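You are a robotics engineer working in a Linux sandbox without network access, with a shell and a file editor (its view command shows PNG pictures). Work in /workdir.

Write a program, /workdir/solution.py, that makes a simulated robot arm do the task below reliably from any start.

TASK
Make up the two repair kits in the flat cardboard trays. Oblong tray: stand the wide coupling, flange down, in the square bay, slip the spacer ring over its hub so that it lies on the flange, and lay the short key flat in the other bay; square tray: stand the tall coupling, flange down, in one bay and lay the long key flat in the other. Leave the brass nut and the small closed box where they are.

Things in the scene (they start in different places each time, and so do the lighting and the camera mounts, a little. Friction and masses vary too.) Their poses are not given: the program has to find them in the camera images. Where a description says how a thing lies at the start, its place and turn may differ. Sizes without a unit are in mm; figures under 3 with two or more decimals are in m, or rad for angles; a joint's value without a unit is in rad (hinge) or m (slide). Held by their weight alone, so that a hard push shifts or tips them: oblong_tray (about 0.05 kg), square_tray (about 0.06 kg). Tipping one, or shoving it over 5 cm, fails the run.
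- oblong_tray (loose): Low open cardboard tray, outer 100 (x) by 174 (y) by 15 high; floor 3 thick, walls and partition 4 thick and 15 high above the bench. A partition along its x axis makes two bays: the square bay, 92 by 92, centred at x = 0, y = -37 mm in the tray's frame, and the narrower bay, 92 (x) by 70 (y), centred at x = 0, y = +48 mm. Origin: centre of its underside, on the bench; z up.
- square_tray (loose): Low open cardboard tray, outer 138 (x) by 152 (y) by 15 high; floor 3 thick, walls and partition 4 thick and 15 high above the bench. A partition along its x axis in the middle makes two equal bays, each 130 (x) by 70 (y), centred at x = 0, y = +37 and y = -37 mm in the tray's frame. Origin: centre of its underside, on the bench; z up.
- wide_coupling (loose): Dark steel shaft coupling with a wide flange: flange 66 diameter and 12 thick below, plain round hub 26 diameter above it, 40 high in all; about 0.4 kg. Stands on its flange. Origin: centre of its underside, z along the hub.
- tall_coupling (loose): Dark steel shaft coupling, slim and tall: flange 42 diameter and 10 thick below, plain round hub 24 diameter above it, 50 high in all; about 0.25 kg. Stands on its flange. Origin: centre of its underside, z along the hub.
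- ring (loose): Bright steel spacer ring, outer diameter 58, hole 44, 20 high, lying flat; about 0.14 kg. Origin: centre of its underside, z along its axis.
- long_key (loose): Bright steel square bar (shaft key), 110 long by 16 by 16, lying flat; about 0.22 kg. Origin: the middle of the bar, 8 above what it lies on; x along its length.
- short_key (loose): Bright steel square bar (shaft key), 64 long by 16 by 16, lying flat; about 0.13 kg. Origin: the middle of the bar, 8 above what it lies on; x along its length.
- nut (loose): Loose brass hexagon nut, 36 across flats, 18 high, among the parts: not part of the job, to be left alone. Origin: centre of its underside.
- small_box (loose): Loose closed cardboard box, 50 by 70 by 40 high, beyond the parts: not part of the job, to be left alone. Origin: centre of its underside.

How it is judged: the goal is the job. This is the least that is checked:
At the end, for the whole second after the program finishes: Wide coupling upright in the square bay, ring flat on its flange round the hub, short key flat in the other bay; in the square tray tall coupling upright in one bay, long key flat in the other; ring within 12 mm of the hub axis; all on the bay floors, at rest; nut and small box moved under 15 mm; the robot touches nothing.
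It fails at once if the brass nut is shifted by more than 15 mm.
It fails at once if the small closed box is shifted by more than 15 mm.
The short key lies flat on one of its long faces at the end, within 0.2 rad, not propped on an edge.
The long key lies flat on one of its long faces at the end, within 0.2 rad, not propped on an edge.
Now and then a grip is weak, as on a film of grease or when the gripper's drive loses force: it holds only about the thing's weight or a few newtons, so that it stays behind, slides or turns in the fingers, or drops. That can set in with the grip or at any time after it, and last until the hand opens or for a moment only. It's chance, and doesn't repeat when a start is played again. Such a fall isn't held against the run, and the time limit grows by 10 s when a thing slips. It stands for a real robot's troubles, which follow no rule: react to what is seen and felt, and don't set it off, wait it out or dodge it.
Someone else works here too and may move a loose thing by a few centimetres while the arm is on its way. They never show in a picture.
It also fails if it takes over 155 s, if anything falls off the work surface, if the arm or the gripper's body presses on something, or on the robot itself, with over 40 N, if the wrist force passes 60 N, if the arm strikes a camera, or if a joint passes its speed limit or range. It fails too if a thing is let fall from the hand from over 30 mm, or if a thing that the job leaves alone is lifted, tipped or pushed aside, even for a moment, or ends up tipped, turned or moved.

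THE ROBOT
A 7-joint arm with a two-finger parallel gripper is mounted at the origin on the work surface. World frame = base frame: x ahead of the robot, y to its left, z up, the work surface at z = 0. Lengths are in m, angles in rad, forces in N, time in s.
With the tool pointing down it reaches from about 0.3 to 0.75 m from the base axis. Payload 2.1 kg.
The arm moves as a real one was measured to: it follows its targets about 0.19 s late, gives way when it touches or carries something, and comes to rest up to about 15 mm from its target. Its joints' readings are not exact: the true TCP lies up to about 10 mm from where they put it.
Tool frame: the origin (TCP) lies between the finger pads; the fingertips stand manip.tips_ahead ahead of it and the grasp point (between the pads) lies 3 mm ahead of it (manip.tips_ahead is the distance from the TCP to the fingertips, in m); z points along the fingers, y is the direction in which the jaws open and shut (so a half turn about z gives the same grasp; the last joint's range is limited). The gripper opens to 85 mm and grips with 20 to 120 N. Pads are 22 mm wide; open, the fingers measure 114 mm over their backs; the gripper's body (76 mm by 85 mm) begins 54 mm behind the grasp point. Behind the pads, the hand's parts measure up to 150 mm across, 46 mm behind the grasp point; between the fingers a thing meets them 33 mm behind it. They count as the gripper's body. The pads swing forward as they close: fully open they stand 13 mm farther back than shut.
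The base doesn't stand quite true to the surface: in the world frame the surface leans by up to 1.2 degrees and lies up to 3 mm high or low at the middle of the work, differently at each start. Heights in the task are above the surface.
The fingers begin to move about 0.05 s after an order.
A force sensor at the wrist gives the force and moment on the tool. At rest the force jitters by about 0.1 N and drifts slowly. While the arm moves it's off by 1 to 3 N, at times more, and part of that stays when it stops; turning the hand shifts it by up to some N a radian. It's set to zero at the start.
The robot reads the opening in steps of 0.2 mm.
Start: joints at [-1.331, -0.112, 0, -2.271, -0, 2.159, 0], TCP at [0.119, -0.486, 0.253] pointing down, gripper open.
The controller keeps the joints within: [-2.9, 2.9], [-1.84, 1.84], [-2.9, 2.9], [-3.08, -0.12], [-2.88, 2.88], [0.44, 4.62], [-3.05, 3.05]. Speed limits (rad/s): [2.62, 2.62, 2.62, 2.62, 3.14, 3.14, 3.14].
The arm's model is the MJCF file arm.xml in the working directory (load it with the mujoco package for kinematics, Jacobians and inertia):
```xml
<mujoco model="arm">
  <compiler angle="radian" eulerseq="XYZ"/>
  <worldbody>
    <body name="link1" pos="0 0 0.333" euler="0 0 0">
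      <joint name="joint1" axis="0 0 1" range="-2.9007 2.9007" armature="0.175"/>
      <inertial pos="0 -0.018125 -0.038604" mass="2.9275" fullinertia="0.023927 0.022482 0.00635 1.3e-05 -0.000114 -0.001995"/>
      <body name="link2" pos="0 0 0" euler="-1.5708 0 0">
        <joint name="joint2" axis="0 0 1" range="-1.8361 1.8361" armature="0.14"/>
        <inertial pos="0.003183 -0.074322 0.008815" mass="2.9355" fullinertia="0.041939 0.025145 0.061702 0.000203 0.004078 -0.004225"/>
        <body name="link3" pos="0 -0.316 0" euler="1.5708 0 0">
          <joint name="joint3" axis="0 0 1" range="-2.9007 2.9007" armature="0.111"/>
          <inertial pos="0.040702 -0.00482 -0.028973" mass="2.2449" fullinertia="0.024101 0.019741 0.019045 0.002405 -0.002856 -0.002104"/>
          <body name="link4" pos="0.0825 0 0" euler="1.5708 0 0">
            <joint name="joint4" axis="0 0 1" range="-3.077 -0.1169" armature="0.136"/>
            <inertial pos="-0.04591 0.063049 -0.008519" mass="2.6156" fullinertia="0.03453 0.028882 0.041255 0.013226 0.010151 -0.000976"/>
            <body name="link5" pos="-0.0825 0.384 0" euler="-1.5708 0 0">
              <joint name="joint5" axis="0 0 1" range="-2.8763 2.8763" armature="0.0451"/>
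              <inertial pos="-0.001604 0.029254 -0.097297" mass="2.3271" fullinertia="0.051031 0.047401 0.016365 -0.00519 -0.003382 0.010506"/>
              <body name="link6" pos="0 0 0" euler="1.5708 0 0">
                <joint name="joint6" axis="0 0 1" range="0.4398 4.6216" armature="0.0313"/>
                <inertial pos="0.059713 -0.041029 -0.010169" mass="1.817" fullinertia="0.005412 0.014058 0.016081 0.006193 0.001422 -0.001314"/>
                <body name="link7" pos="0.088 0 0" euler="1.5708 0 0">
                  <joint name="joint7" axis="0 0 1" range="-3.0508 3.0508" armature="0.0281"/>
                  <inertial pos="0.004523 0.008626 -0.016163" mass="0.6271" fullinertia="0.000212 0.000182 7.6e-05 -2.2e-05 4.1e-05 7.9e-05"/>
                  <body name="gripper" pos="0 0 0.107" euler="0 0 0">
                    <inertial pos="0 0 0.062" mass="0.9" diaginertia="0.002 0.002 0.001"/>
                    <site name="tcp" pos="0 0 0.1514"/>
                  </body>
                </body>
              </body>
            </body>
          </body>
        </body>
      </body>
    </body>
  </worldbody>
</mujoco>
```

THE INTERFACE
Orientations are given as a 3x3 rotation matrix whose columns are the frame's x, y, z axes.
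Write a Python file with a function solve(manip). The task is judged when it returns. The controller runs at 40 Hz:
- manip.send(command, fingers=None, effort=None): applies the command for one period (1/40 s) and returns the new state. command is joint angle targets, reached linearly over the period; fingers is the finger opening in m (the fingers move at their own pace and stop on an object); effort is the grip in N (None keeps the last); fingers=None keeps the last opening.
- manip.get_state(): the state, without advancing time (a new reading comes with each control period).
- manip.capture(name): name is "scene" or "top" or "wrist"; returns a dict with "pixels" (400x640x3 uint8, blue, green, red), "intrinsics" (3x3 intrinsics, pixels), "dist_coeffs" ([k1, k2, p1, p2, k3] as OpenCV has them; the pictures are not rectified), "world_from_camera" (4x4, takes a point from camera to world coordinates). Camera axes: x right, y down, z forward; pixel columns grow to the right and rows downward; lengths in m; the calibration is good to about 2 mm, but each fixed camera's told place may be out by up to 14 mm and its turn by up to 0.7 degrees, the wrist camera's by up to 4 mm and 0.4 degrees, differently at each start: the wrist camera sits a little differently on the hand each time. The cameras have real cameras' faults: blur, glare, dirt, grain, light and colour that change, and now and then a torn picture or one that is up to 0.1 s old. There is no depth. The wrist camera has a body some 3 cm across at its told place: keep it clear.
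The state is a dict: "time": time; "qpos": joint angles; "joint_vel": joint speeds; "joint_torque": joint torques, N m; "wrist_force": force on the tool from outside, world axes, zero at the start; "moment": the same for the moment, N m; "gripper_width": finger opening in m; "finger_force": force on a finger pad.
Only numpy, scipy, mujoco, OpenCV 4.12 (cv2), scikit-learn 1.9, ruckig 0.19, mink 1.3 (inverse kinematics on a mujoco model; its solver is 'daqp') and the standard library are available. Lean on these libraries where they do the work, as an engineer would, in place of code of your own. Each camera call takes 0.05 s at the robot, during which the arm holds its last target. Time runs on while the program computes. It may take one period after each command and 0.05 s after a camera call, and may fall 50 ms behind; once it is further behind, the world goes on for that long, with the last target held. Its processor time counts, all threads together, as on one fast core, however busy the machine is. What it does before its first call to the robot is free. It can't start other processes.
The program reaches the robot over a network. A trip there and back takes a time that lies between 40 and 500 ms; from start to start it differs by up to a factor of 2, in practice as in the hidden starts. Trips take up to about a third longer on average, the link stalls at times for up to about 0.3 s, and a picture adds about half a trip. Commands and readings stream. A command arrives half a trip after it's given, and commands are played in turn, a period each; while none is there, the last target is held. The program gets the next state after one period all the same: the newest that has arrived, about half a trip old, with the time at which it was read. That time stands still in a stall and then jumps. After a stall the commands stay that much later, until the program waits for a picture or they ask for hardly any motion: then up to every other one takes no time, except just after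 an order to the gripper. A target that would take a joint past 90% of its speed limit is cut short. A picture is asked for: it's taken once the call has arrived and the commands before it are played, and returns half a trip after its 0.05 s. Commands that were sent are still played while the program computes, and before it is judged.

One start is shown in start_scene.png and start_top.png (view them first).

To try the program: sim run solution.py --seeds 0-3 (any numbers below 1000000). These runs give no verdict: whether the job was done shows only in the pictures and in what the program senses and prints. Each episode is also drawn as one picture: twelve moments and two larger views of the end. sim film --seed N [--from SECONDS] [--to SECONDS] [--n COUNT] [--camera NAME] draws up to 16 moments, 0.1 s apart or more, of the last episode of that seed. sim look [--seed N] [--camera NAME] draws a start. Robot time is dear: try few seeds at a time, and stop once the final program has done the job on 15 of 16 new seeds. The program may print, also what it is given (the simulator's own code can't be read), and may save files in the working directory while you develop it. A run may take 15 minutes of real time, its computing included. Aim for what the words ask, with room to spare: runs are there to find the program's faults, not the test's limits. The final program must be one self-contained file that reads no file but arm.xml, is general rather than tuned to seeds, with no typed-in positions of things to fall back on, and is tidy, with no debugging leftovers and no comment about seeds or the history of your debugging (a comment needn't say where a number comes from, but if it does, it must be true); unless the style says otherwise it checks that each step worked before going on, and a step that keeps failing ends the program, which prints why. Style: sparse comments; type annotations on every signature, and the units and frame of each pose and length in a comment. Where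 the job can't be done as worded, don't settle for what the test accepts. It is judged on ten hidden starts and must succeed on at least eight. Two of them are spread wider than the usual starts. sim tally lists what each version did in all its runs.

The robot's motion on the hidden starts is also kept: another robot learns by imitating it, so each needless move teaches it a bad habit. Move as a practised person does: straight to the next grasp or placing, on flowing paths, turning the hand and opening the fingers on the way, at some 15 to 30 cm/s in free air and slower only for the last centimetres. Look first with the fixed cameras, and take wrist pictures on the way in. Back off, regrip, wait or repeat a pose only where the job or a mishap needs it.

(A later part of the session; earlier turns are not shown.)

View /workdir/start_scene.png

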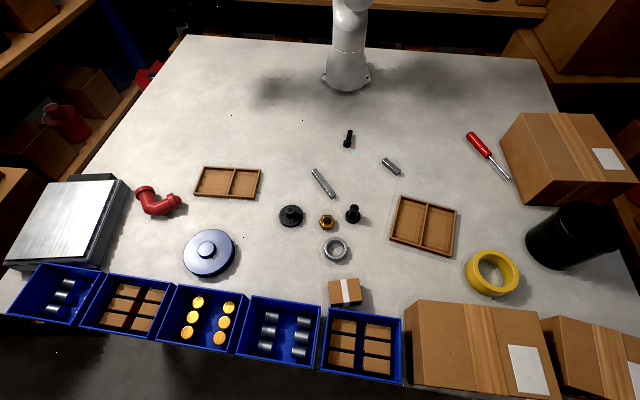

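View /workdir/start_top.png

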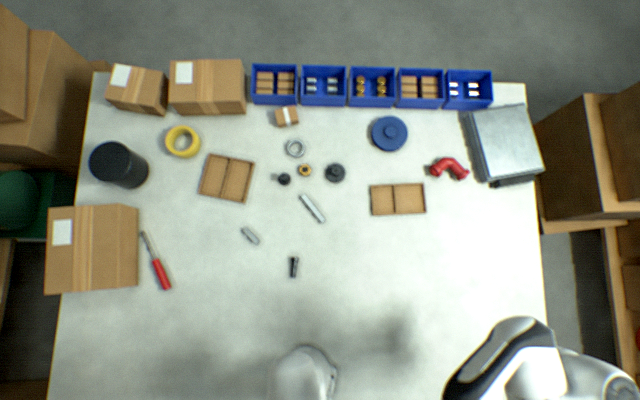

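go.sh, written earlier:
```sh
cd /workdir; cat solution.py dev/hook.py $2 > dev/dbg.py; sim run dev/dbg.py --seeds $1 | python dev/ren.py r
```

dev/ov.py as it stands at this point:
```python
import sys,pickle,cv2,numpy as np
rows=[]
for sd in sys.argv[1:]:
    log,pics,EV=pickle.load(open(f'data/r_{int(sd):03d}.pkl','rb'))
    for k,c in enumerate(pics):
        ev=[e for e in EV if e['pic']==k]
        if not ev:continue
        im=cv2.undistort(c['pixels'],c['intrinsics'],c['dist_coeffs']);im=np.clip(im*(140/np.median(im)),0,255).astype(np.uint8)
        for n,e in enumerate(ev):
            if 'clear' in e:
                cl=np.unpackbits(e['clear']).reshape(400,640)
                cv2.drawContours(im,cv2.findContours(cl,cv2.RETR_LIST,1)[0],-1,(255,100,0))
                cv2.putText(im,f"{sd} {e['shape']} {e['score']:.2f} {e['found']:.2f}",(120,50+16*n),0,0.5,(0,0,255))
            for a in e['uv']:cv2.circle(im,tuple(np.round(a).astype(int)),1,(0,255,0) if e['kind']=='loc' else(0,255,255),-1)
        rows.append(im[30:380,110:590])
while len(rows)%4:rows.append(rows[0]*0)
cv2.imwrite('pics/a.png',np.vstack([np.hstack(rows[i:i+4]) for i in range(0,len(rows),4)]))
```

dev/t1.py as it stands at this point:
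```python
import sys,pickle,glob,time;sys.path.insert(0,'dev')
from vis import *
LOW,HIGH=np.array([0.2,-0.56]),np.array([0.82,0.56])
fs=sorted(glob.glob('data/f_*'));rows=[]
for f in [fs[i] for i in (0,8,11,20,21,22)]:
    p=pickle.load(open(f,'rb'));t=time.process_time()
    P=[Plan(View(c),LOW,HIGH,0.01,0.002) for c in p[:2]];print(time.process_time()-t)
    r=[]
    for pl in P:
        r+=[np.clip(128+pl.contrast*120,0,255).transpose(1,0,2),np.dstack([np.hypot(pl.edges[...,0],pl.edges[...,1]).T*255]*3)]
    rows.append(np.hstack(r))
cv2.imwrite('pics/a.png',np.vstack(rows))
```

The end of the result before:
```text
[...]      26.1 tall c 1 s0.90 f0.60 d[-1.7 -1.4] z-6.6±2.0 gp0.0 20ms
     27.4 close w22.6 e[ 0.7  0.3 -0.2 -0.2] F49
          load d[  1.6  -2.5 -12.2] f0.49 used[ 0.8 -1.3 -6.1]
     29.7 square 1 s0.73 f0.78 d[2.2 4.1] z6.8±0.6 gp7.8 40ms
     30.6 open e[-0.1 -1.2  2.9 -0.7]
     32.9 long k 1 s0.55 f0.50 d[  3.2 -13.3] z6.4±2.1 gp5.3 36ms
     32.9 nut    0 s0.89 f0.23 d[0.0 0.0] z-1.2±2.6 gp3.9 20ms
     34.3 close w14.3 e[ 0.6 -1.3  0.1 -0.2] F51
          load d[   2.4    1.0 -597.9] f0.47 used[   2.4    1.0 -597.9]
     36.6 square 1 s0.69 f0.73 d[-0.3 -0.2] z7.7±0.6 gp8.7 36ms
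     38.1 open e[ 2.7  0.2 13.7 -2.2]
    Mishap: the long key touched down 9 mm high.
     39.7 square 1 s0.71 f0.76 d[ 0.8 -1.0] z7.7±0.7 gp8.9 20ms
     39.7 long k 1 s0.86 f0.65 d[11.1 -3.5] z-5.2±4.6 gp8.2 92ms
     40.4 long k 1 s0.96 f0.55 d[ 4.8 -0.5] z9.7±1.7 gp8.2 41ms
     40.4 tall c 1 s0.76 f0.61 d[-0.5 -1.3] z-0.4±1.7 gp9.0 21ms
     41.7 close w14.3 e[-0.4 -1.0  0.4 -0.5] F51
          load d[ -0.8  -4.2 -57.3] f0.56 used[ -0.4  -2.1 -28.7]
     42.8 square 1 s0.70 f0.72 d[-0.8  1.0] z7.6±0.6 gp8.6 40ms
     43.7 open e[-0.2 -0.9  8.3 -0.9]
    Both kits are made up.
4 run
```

```bash
cd /workdir; cat > dev/ov2.py <<'E'
import sys,pickle,cv2,numpy as np
rows=[];key=sys.argv[1]
for sd in sys.argv[2:]:
    log,pics,EV=pickle.load(open(f'data/r_{int(sd):03d}.pkl','rb'))
    for e in EV:
        if key not in e['shape']:continue
        c=pics[e['pic']]
        im=cv2.undistort(c['pixels'],c['intrinsics'],c['dist_coeffs']);im=np.clip(im*(140/np.median(im)),0,255).astype(np.uint8)
        im=cv2.resize(im,None,fx=1.6,fy=1.6)
        for a in e['uv']*1.6:cv2.circle(im,tuple(np.round(a).astype(int)),1,(0,255,0) if e['kind']=='loc' else(0,255,255),-1)
        m=np.clip(e['uv'].mean(0)*1.6,[120,190],[900,450]).astype(int);im=im[m[1]-190:m[1]+190,m[0]-120:m[0]+120].copy()
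        cv2.putText(im,f"{sd} {e['shape']} {e.get('found',0):.2f}",(5,15),0,0.5,(0,0,255));rows.append(im)
while len(rows)%8:rows.append(rows[0]*0)
cv2.imwrite('pics/a.png',np.vstack([np.hstack(rows[i:i+8]) for i in range(0,len(rows),8)]))
E
python dev/ov2.py key 2 3 4 5
```

View /workdir/pics/a.png

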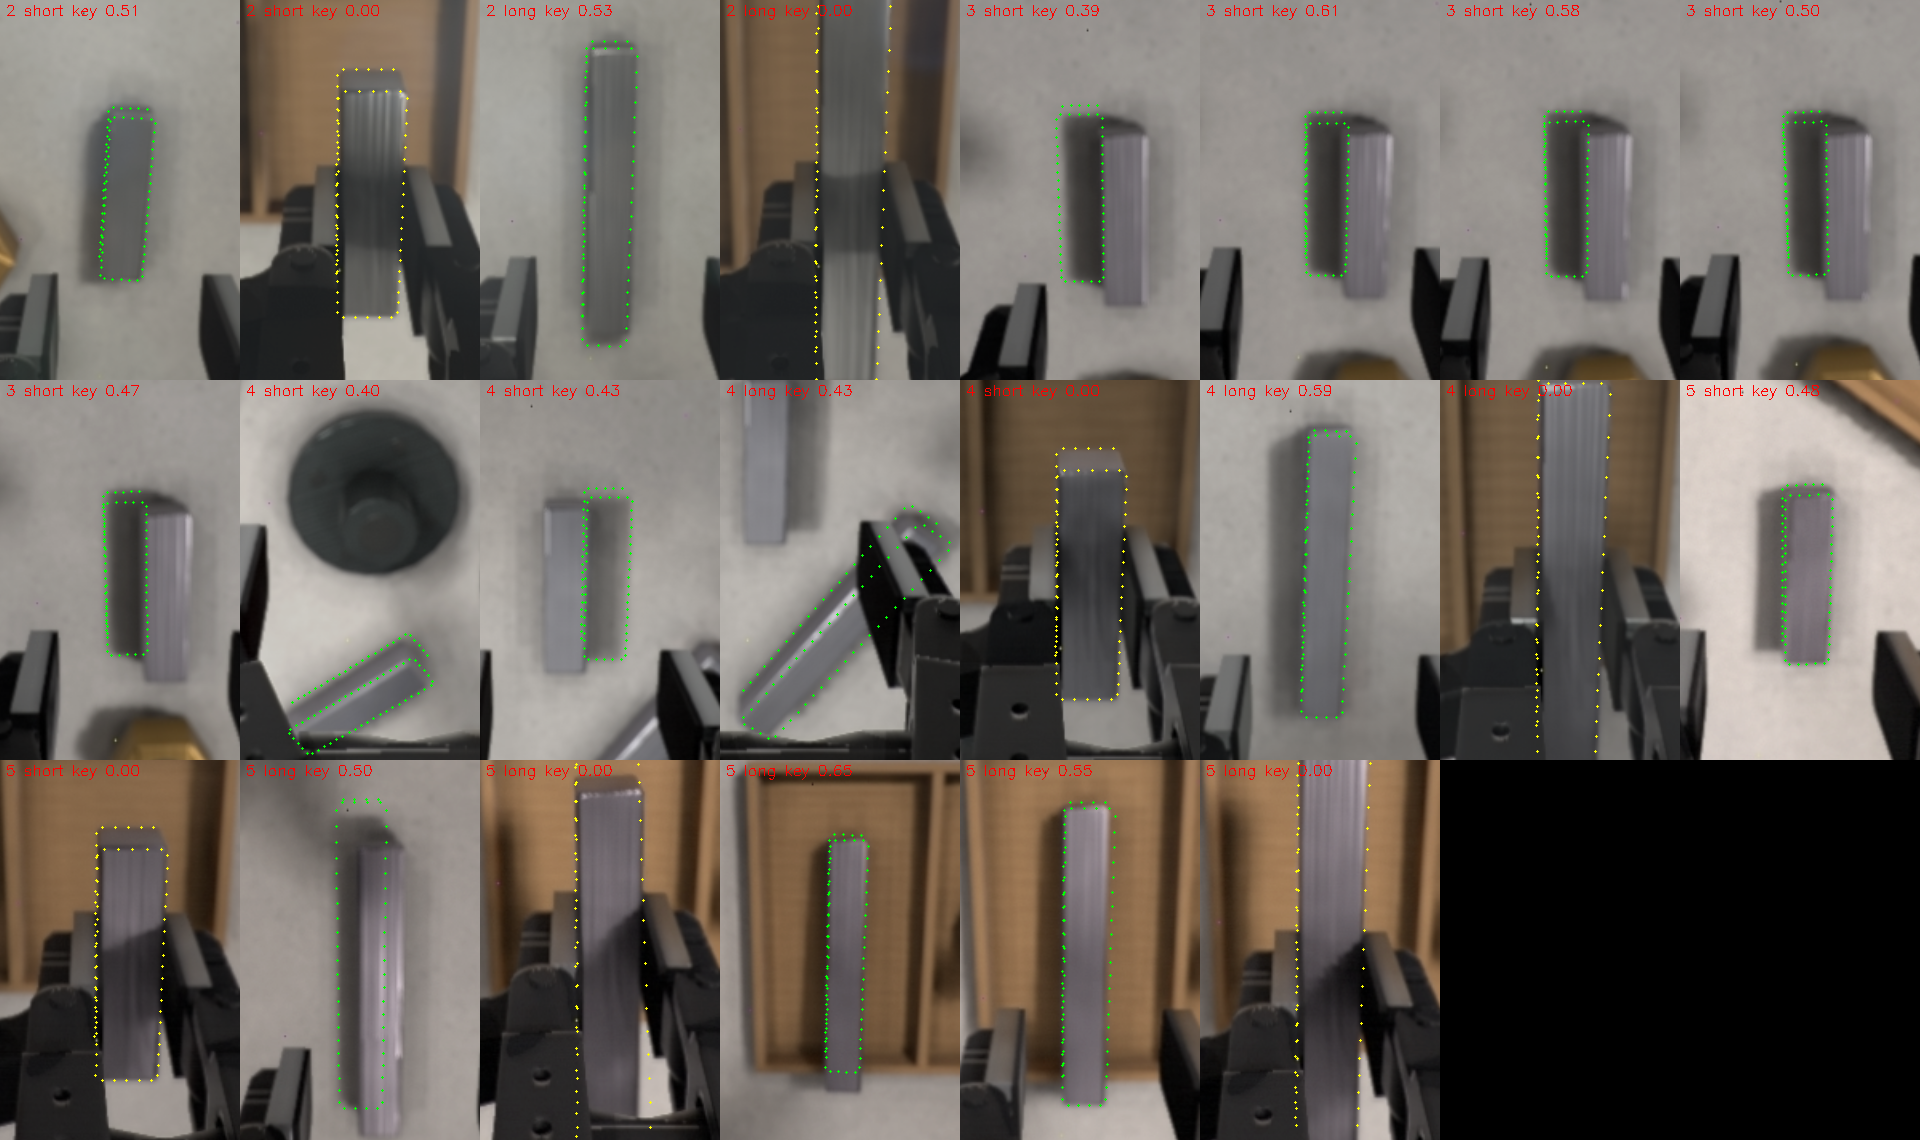

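```bash
cd /workdir; mkdir -p data/old; cp data/r_00[0-5].pkl data/old/; cat > dev/exp2.py <<'E'

def run(self):
    self.calibrate();self.survey();arm=self.arm
    todo=[WIDE,RING,SHORT,LONG,TALL]
    while todo:
        part=min(todo,key=lambda p:apart(self.poses[p],arm.pose));todo.remove(part)
        g,o,_=self.plan_grasp(part)
        self.approach(np.r_[g[:2],max(part.height,0.03)+LOOK_GAP,g[3]],o)
        v,pl=self.look();self.locate(v,pl,part,0.06)
Kitting.run=run
E
bash dev/go.sh 6-23 dev/exp2.py | grep -E "^seed|peaks" | grep -oE "seed [0-9]+|upsets.*"| tr '\n' ' '; mkdir -p data/l; for s in $(seq 6 23); do cp data/r_$(printf %03d $s).pkl data/l/; done; python dev/ov2.py key $(seq 6 23)
```

View /workdir/pics/a.png

```text
seed 6 seed 7 seed 8 upsets: ['wide_coupling was moved 16 mm at 6.3 s'] seed 9 upsets: ['wide_coupling was moved 22 mm at 2.8 s'] seed 10 seed 11 seed 12 seed 13 upsets: ['wide_coupling was moved 32 mm at 3.0 s'] seed 14 seed 15 seed 16 upsets: ['wide_coupling was moved 20 mm at 3.0 s'] seed 17 seed 18 upsets: ['wide_coupling was moved 35 mm at 3.3 s'] seed 19 seed 20 upsets: ['wide_coupling was moved 26 mm at 3.7 s'] seed 21 seed 22 seed 23 upsets: ['wide_coupling was moved 27 mm at 5.8 s']
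```

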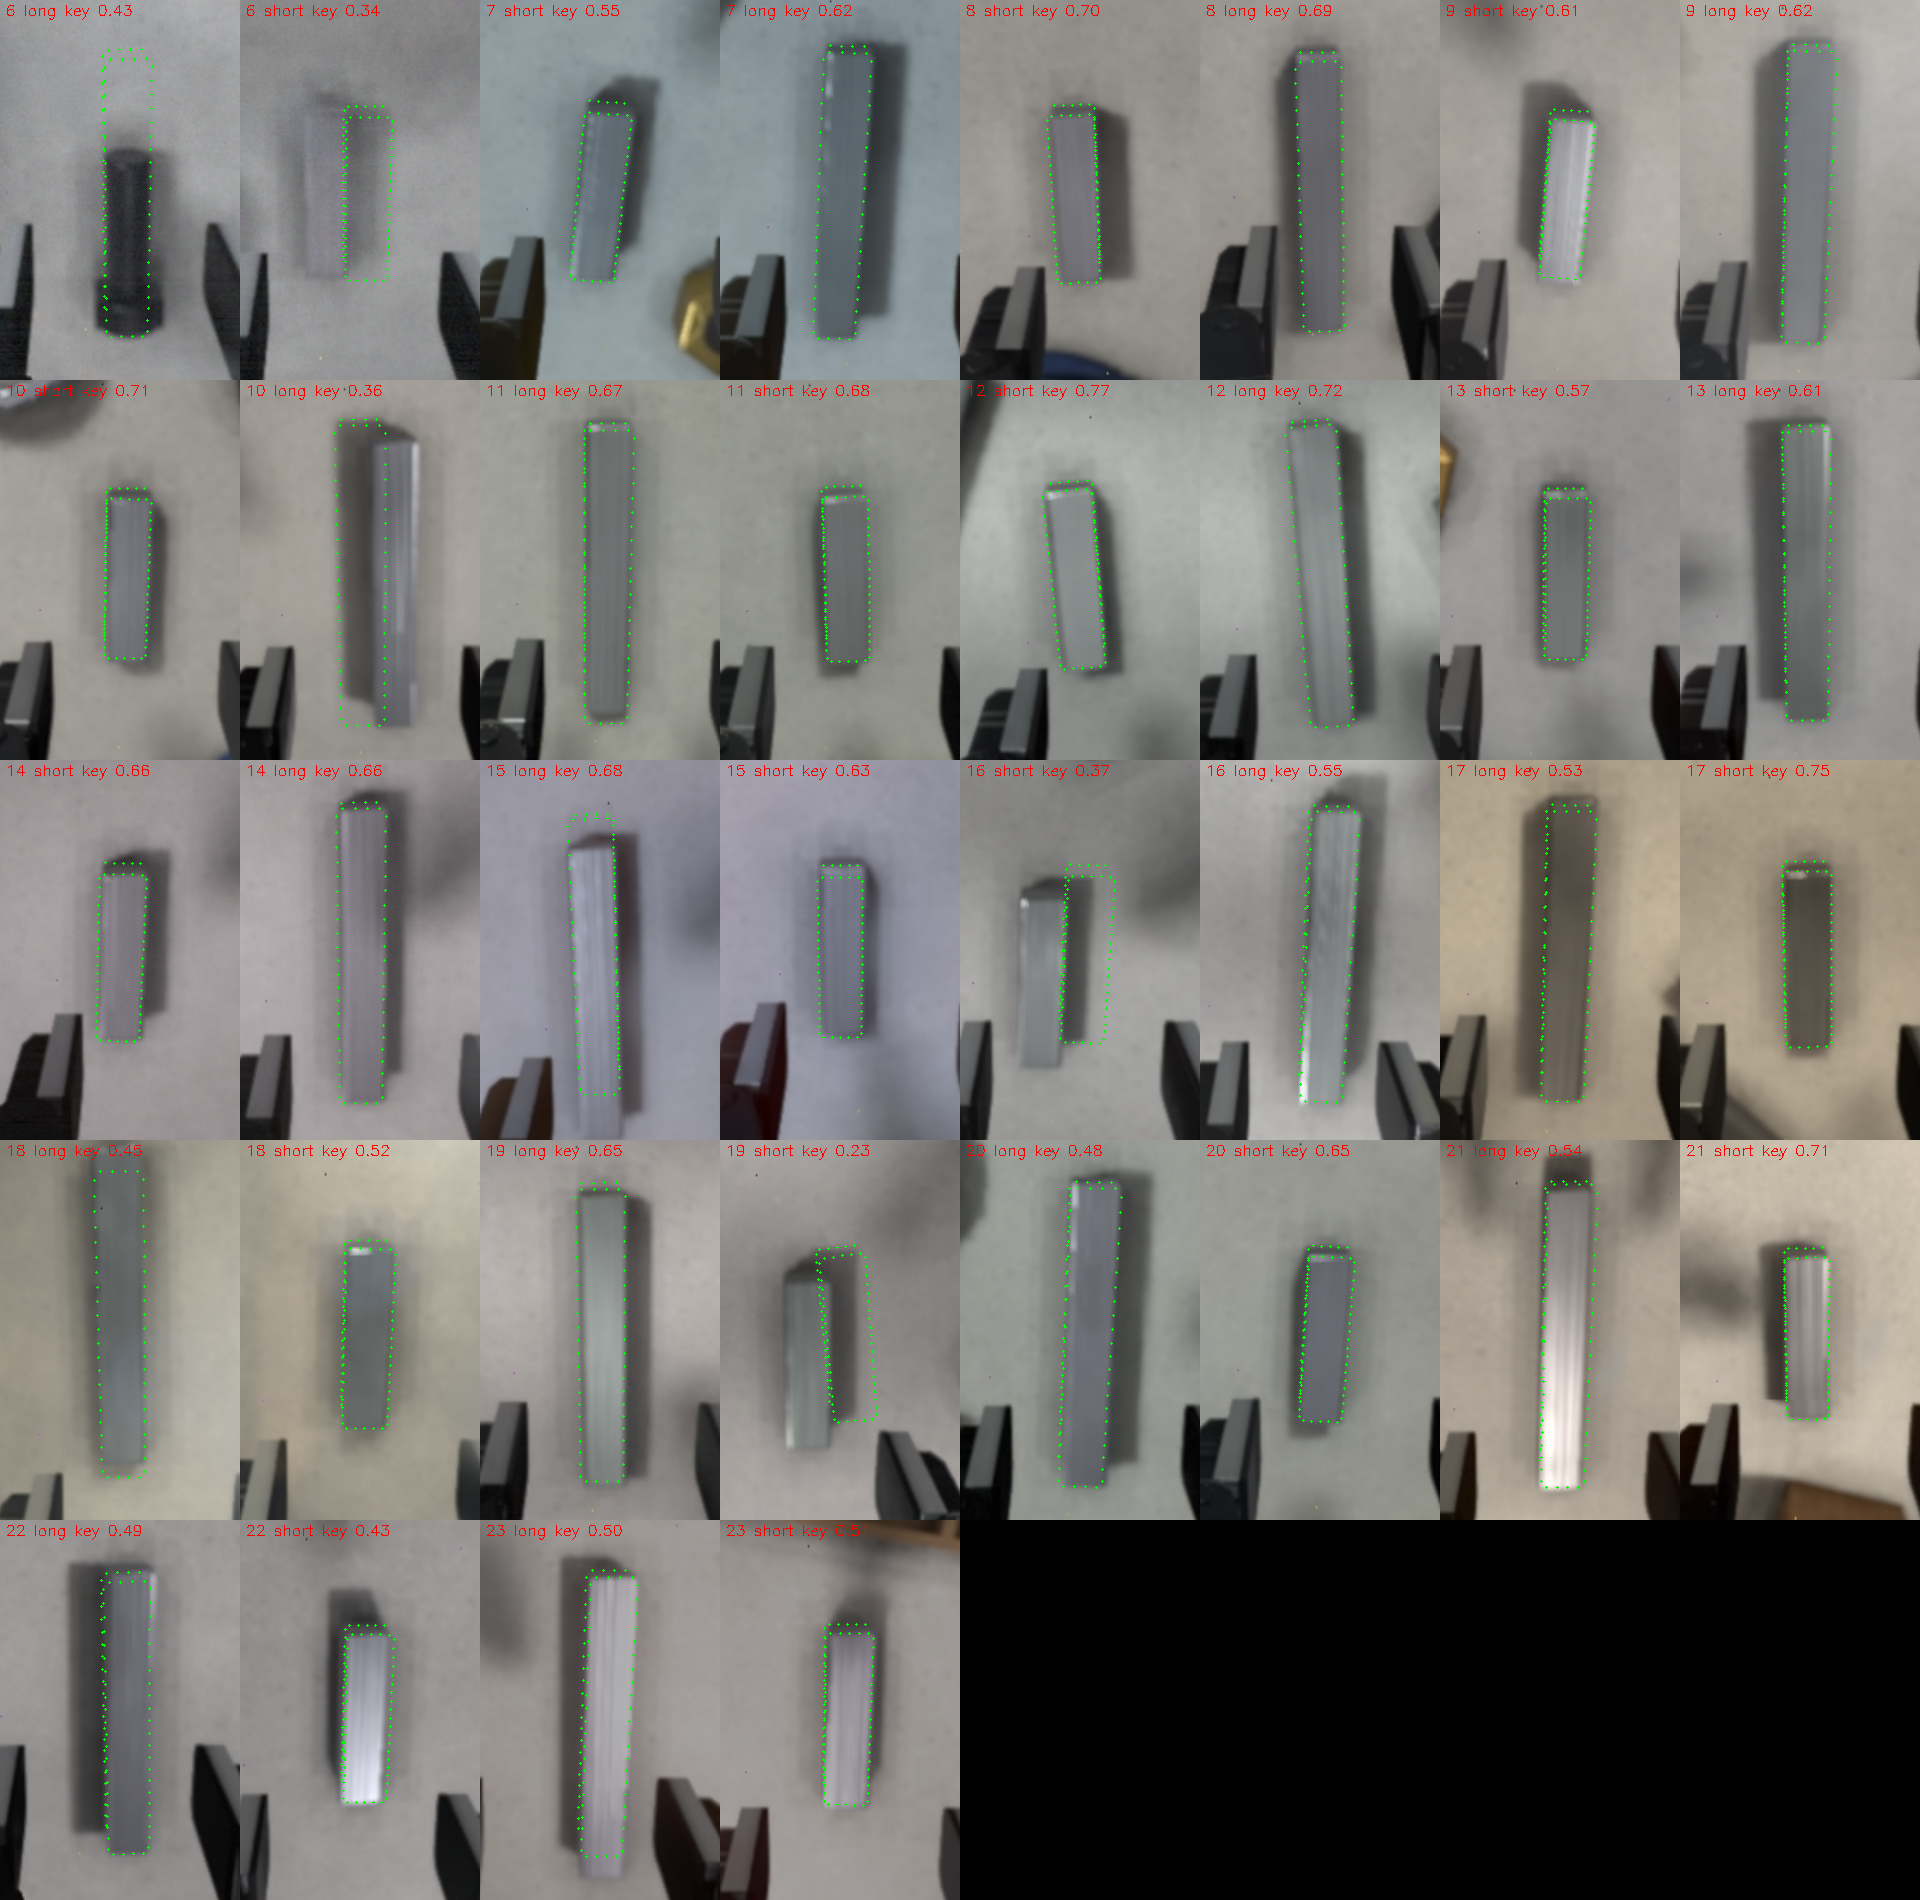

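```bash
cd /workdir; sed -i 's/\[120,190\],\[900,450\]/[120,H],[900,640-H]/; s/m\[1\]-190:m\[1\]+190/m[1]-H:m[1]+H/; s/key=sys.argv\[1\]/key=sys.argv[1];H=190 if "key" in key else 120/; s/if key not in e\[.shape.\]:continue/if not any(k in e["shape"] for k in key.split(",")):continue/' dev/ov2.py; python dev/ov2.py ring,wide,tall $(seq 6 23)
```

View /workdir/pics/a.png

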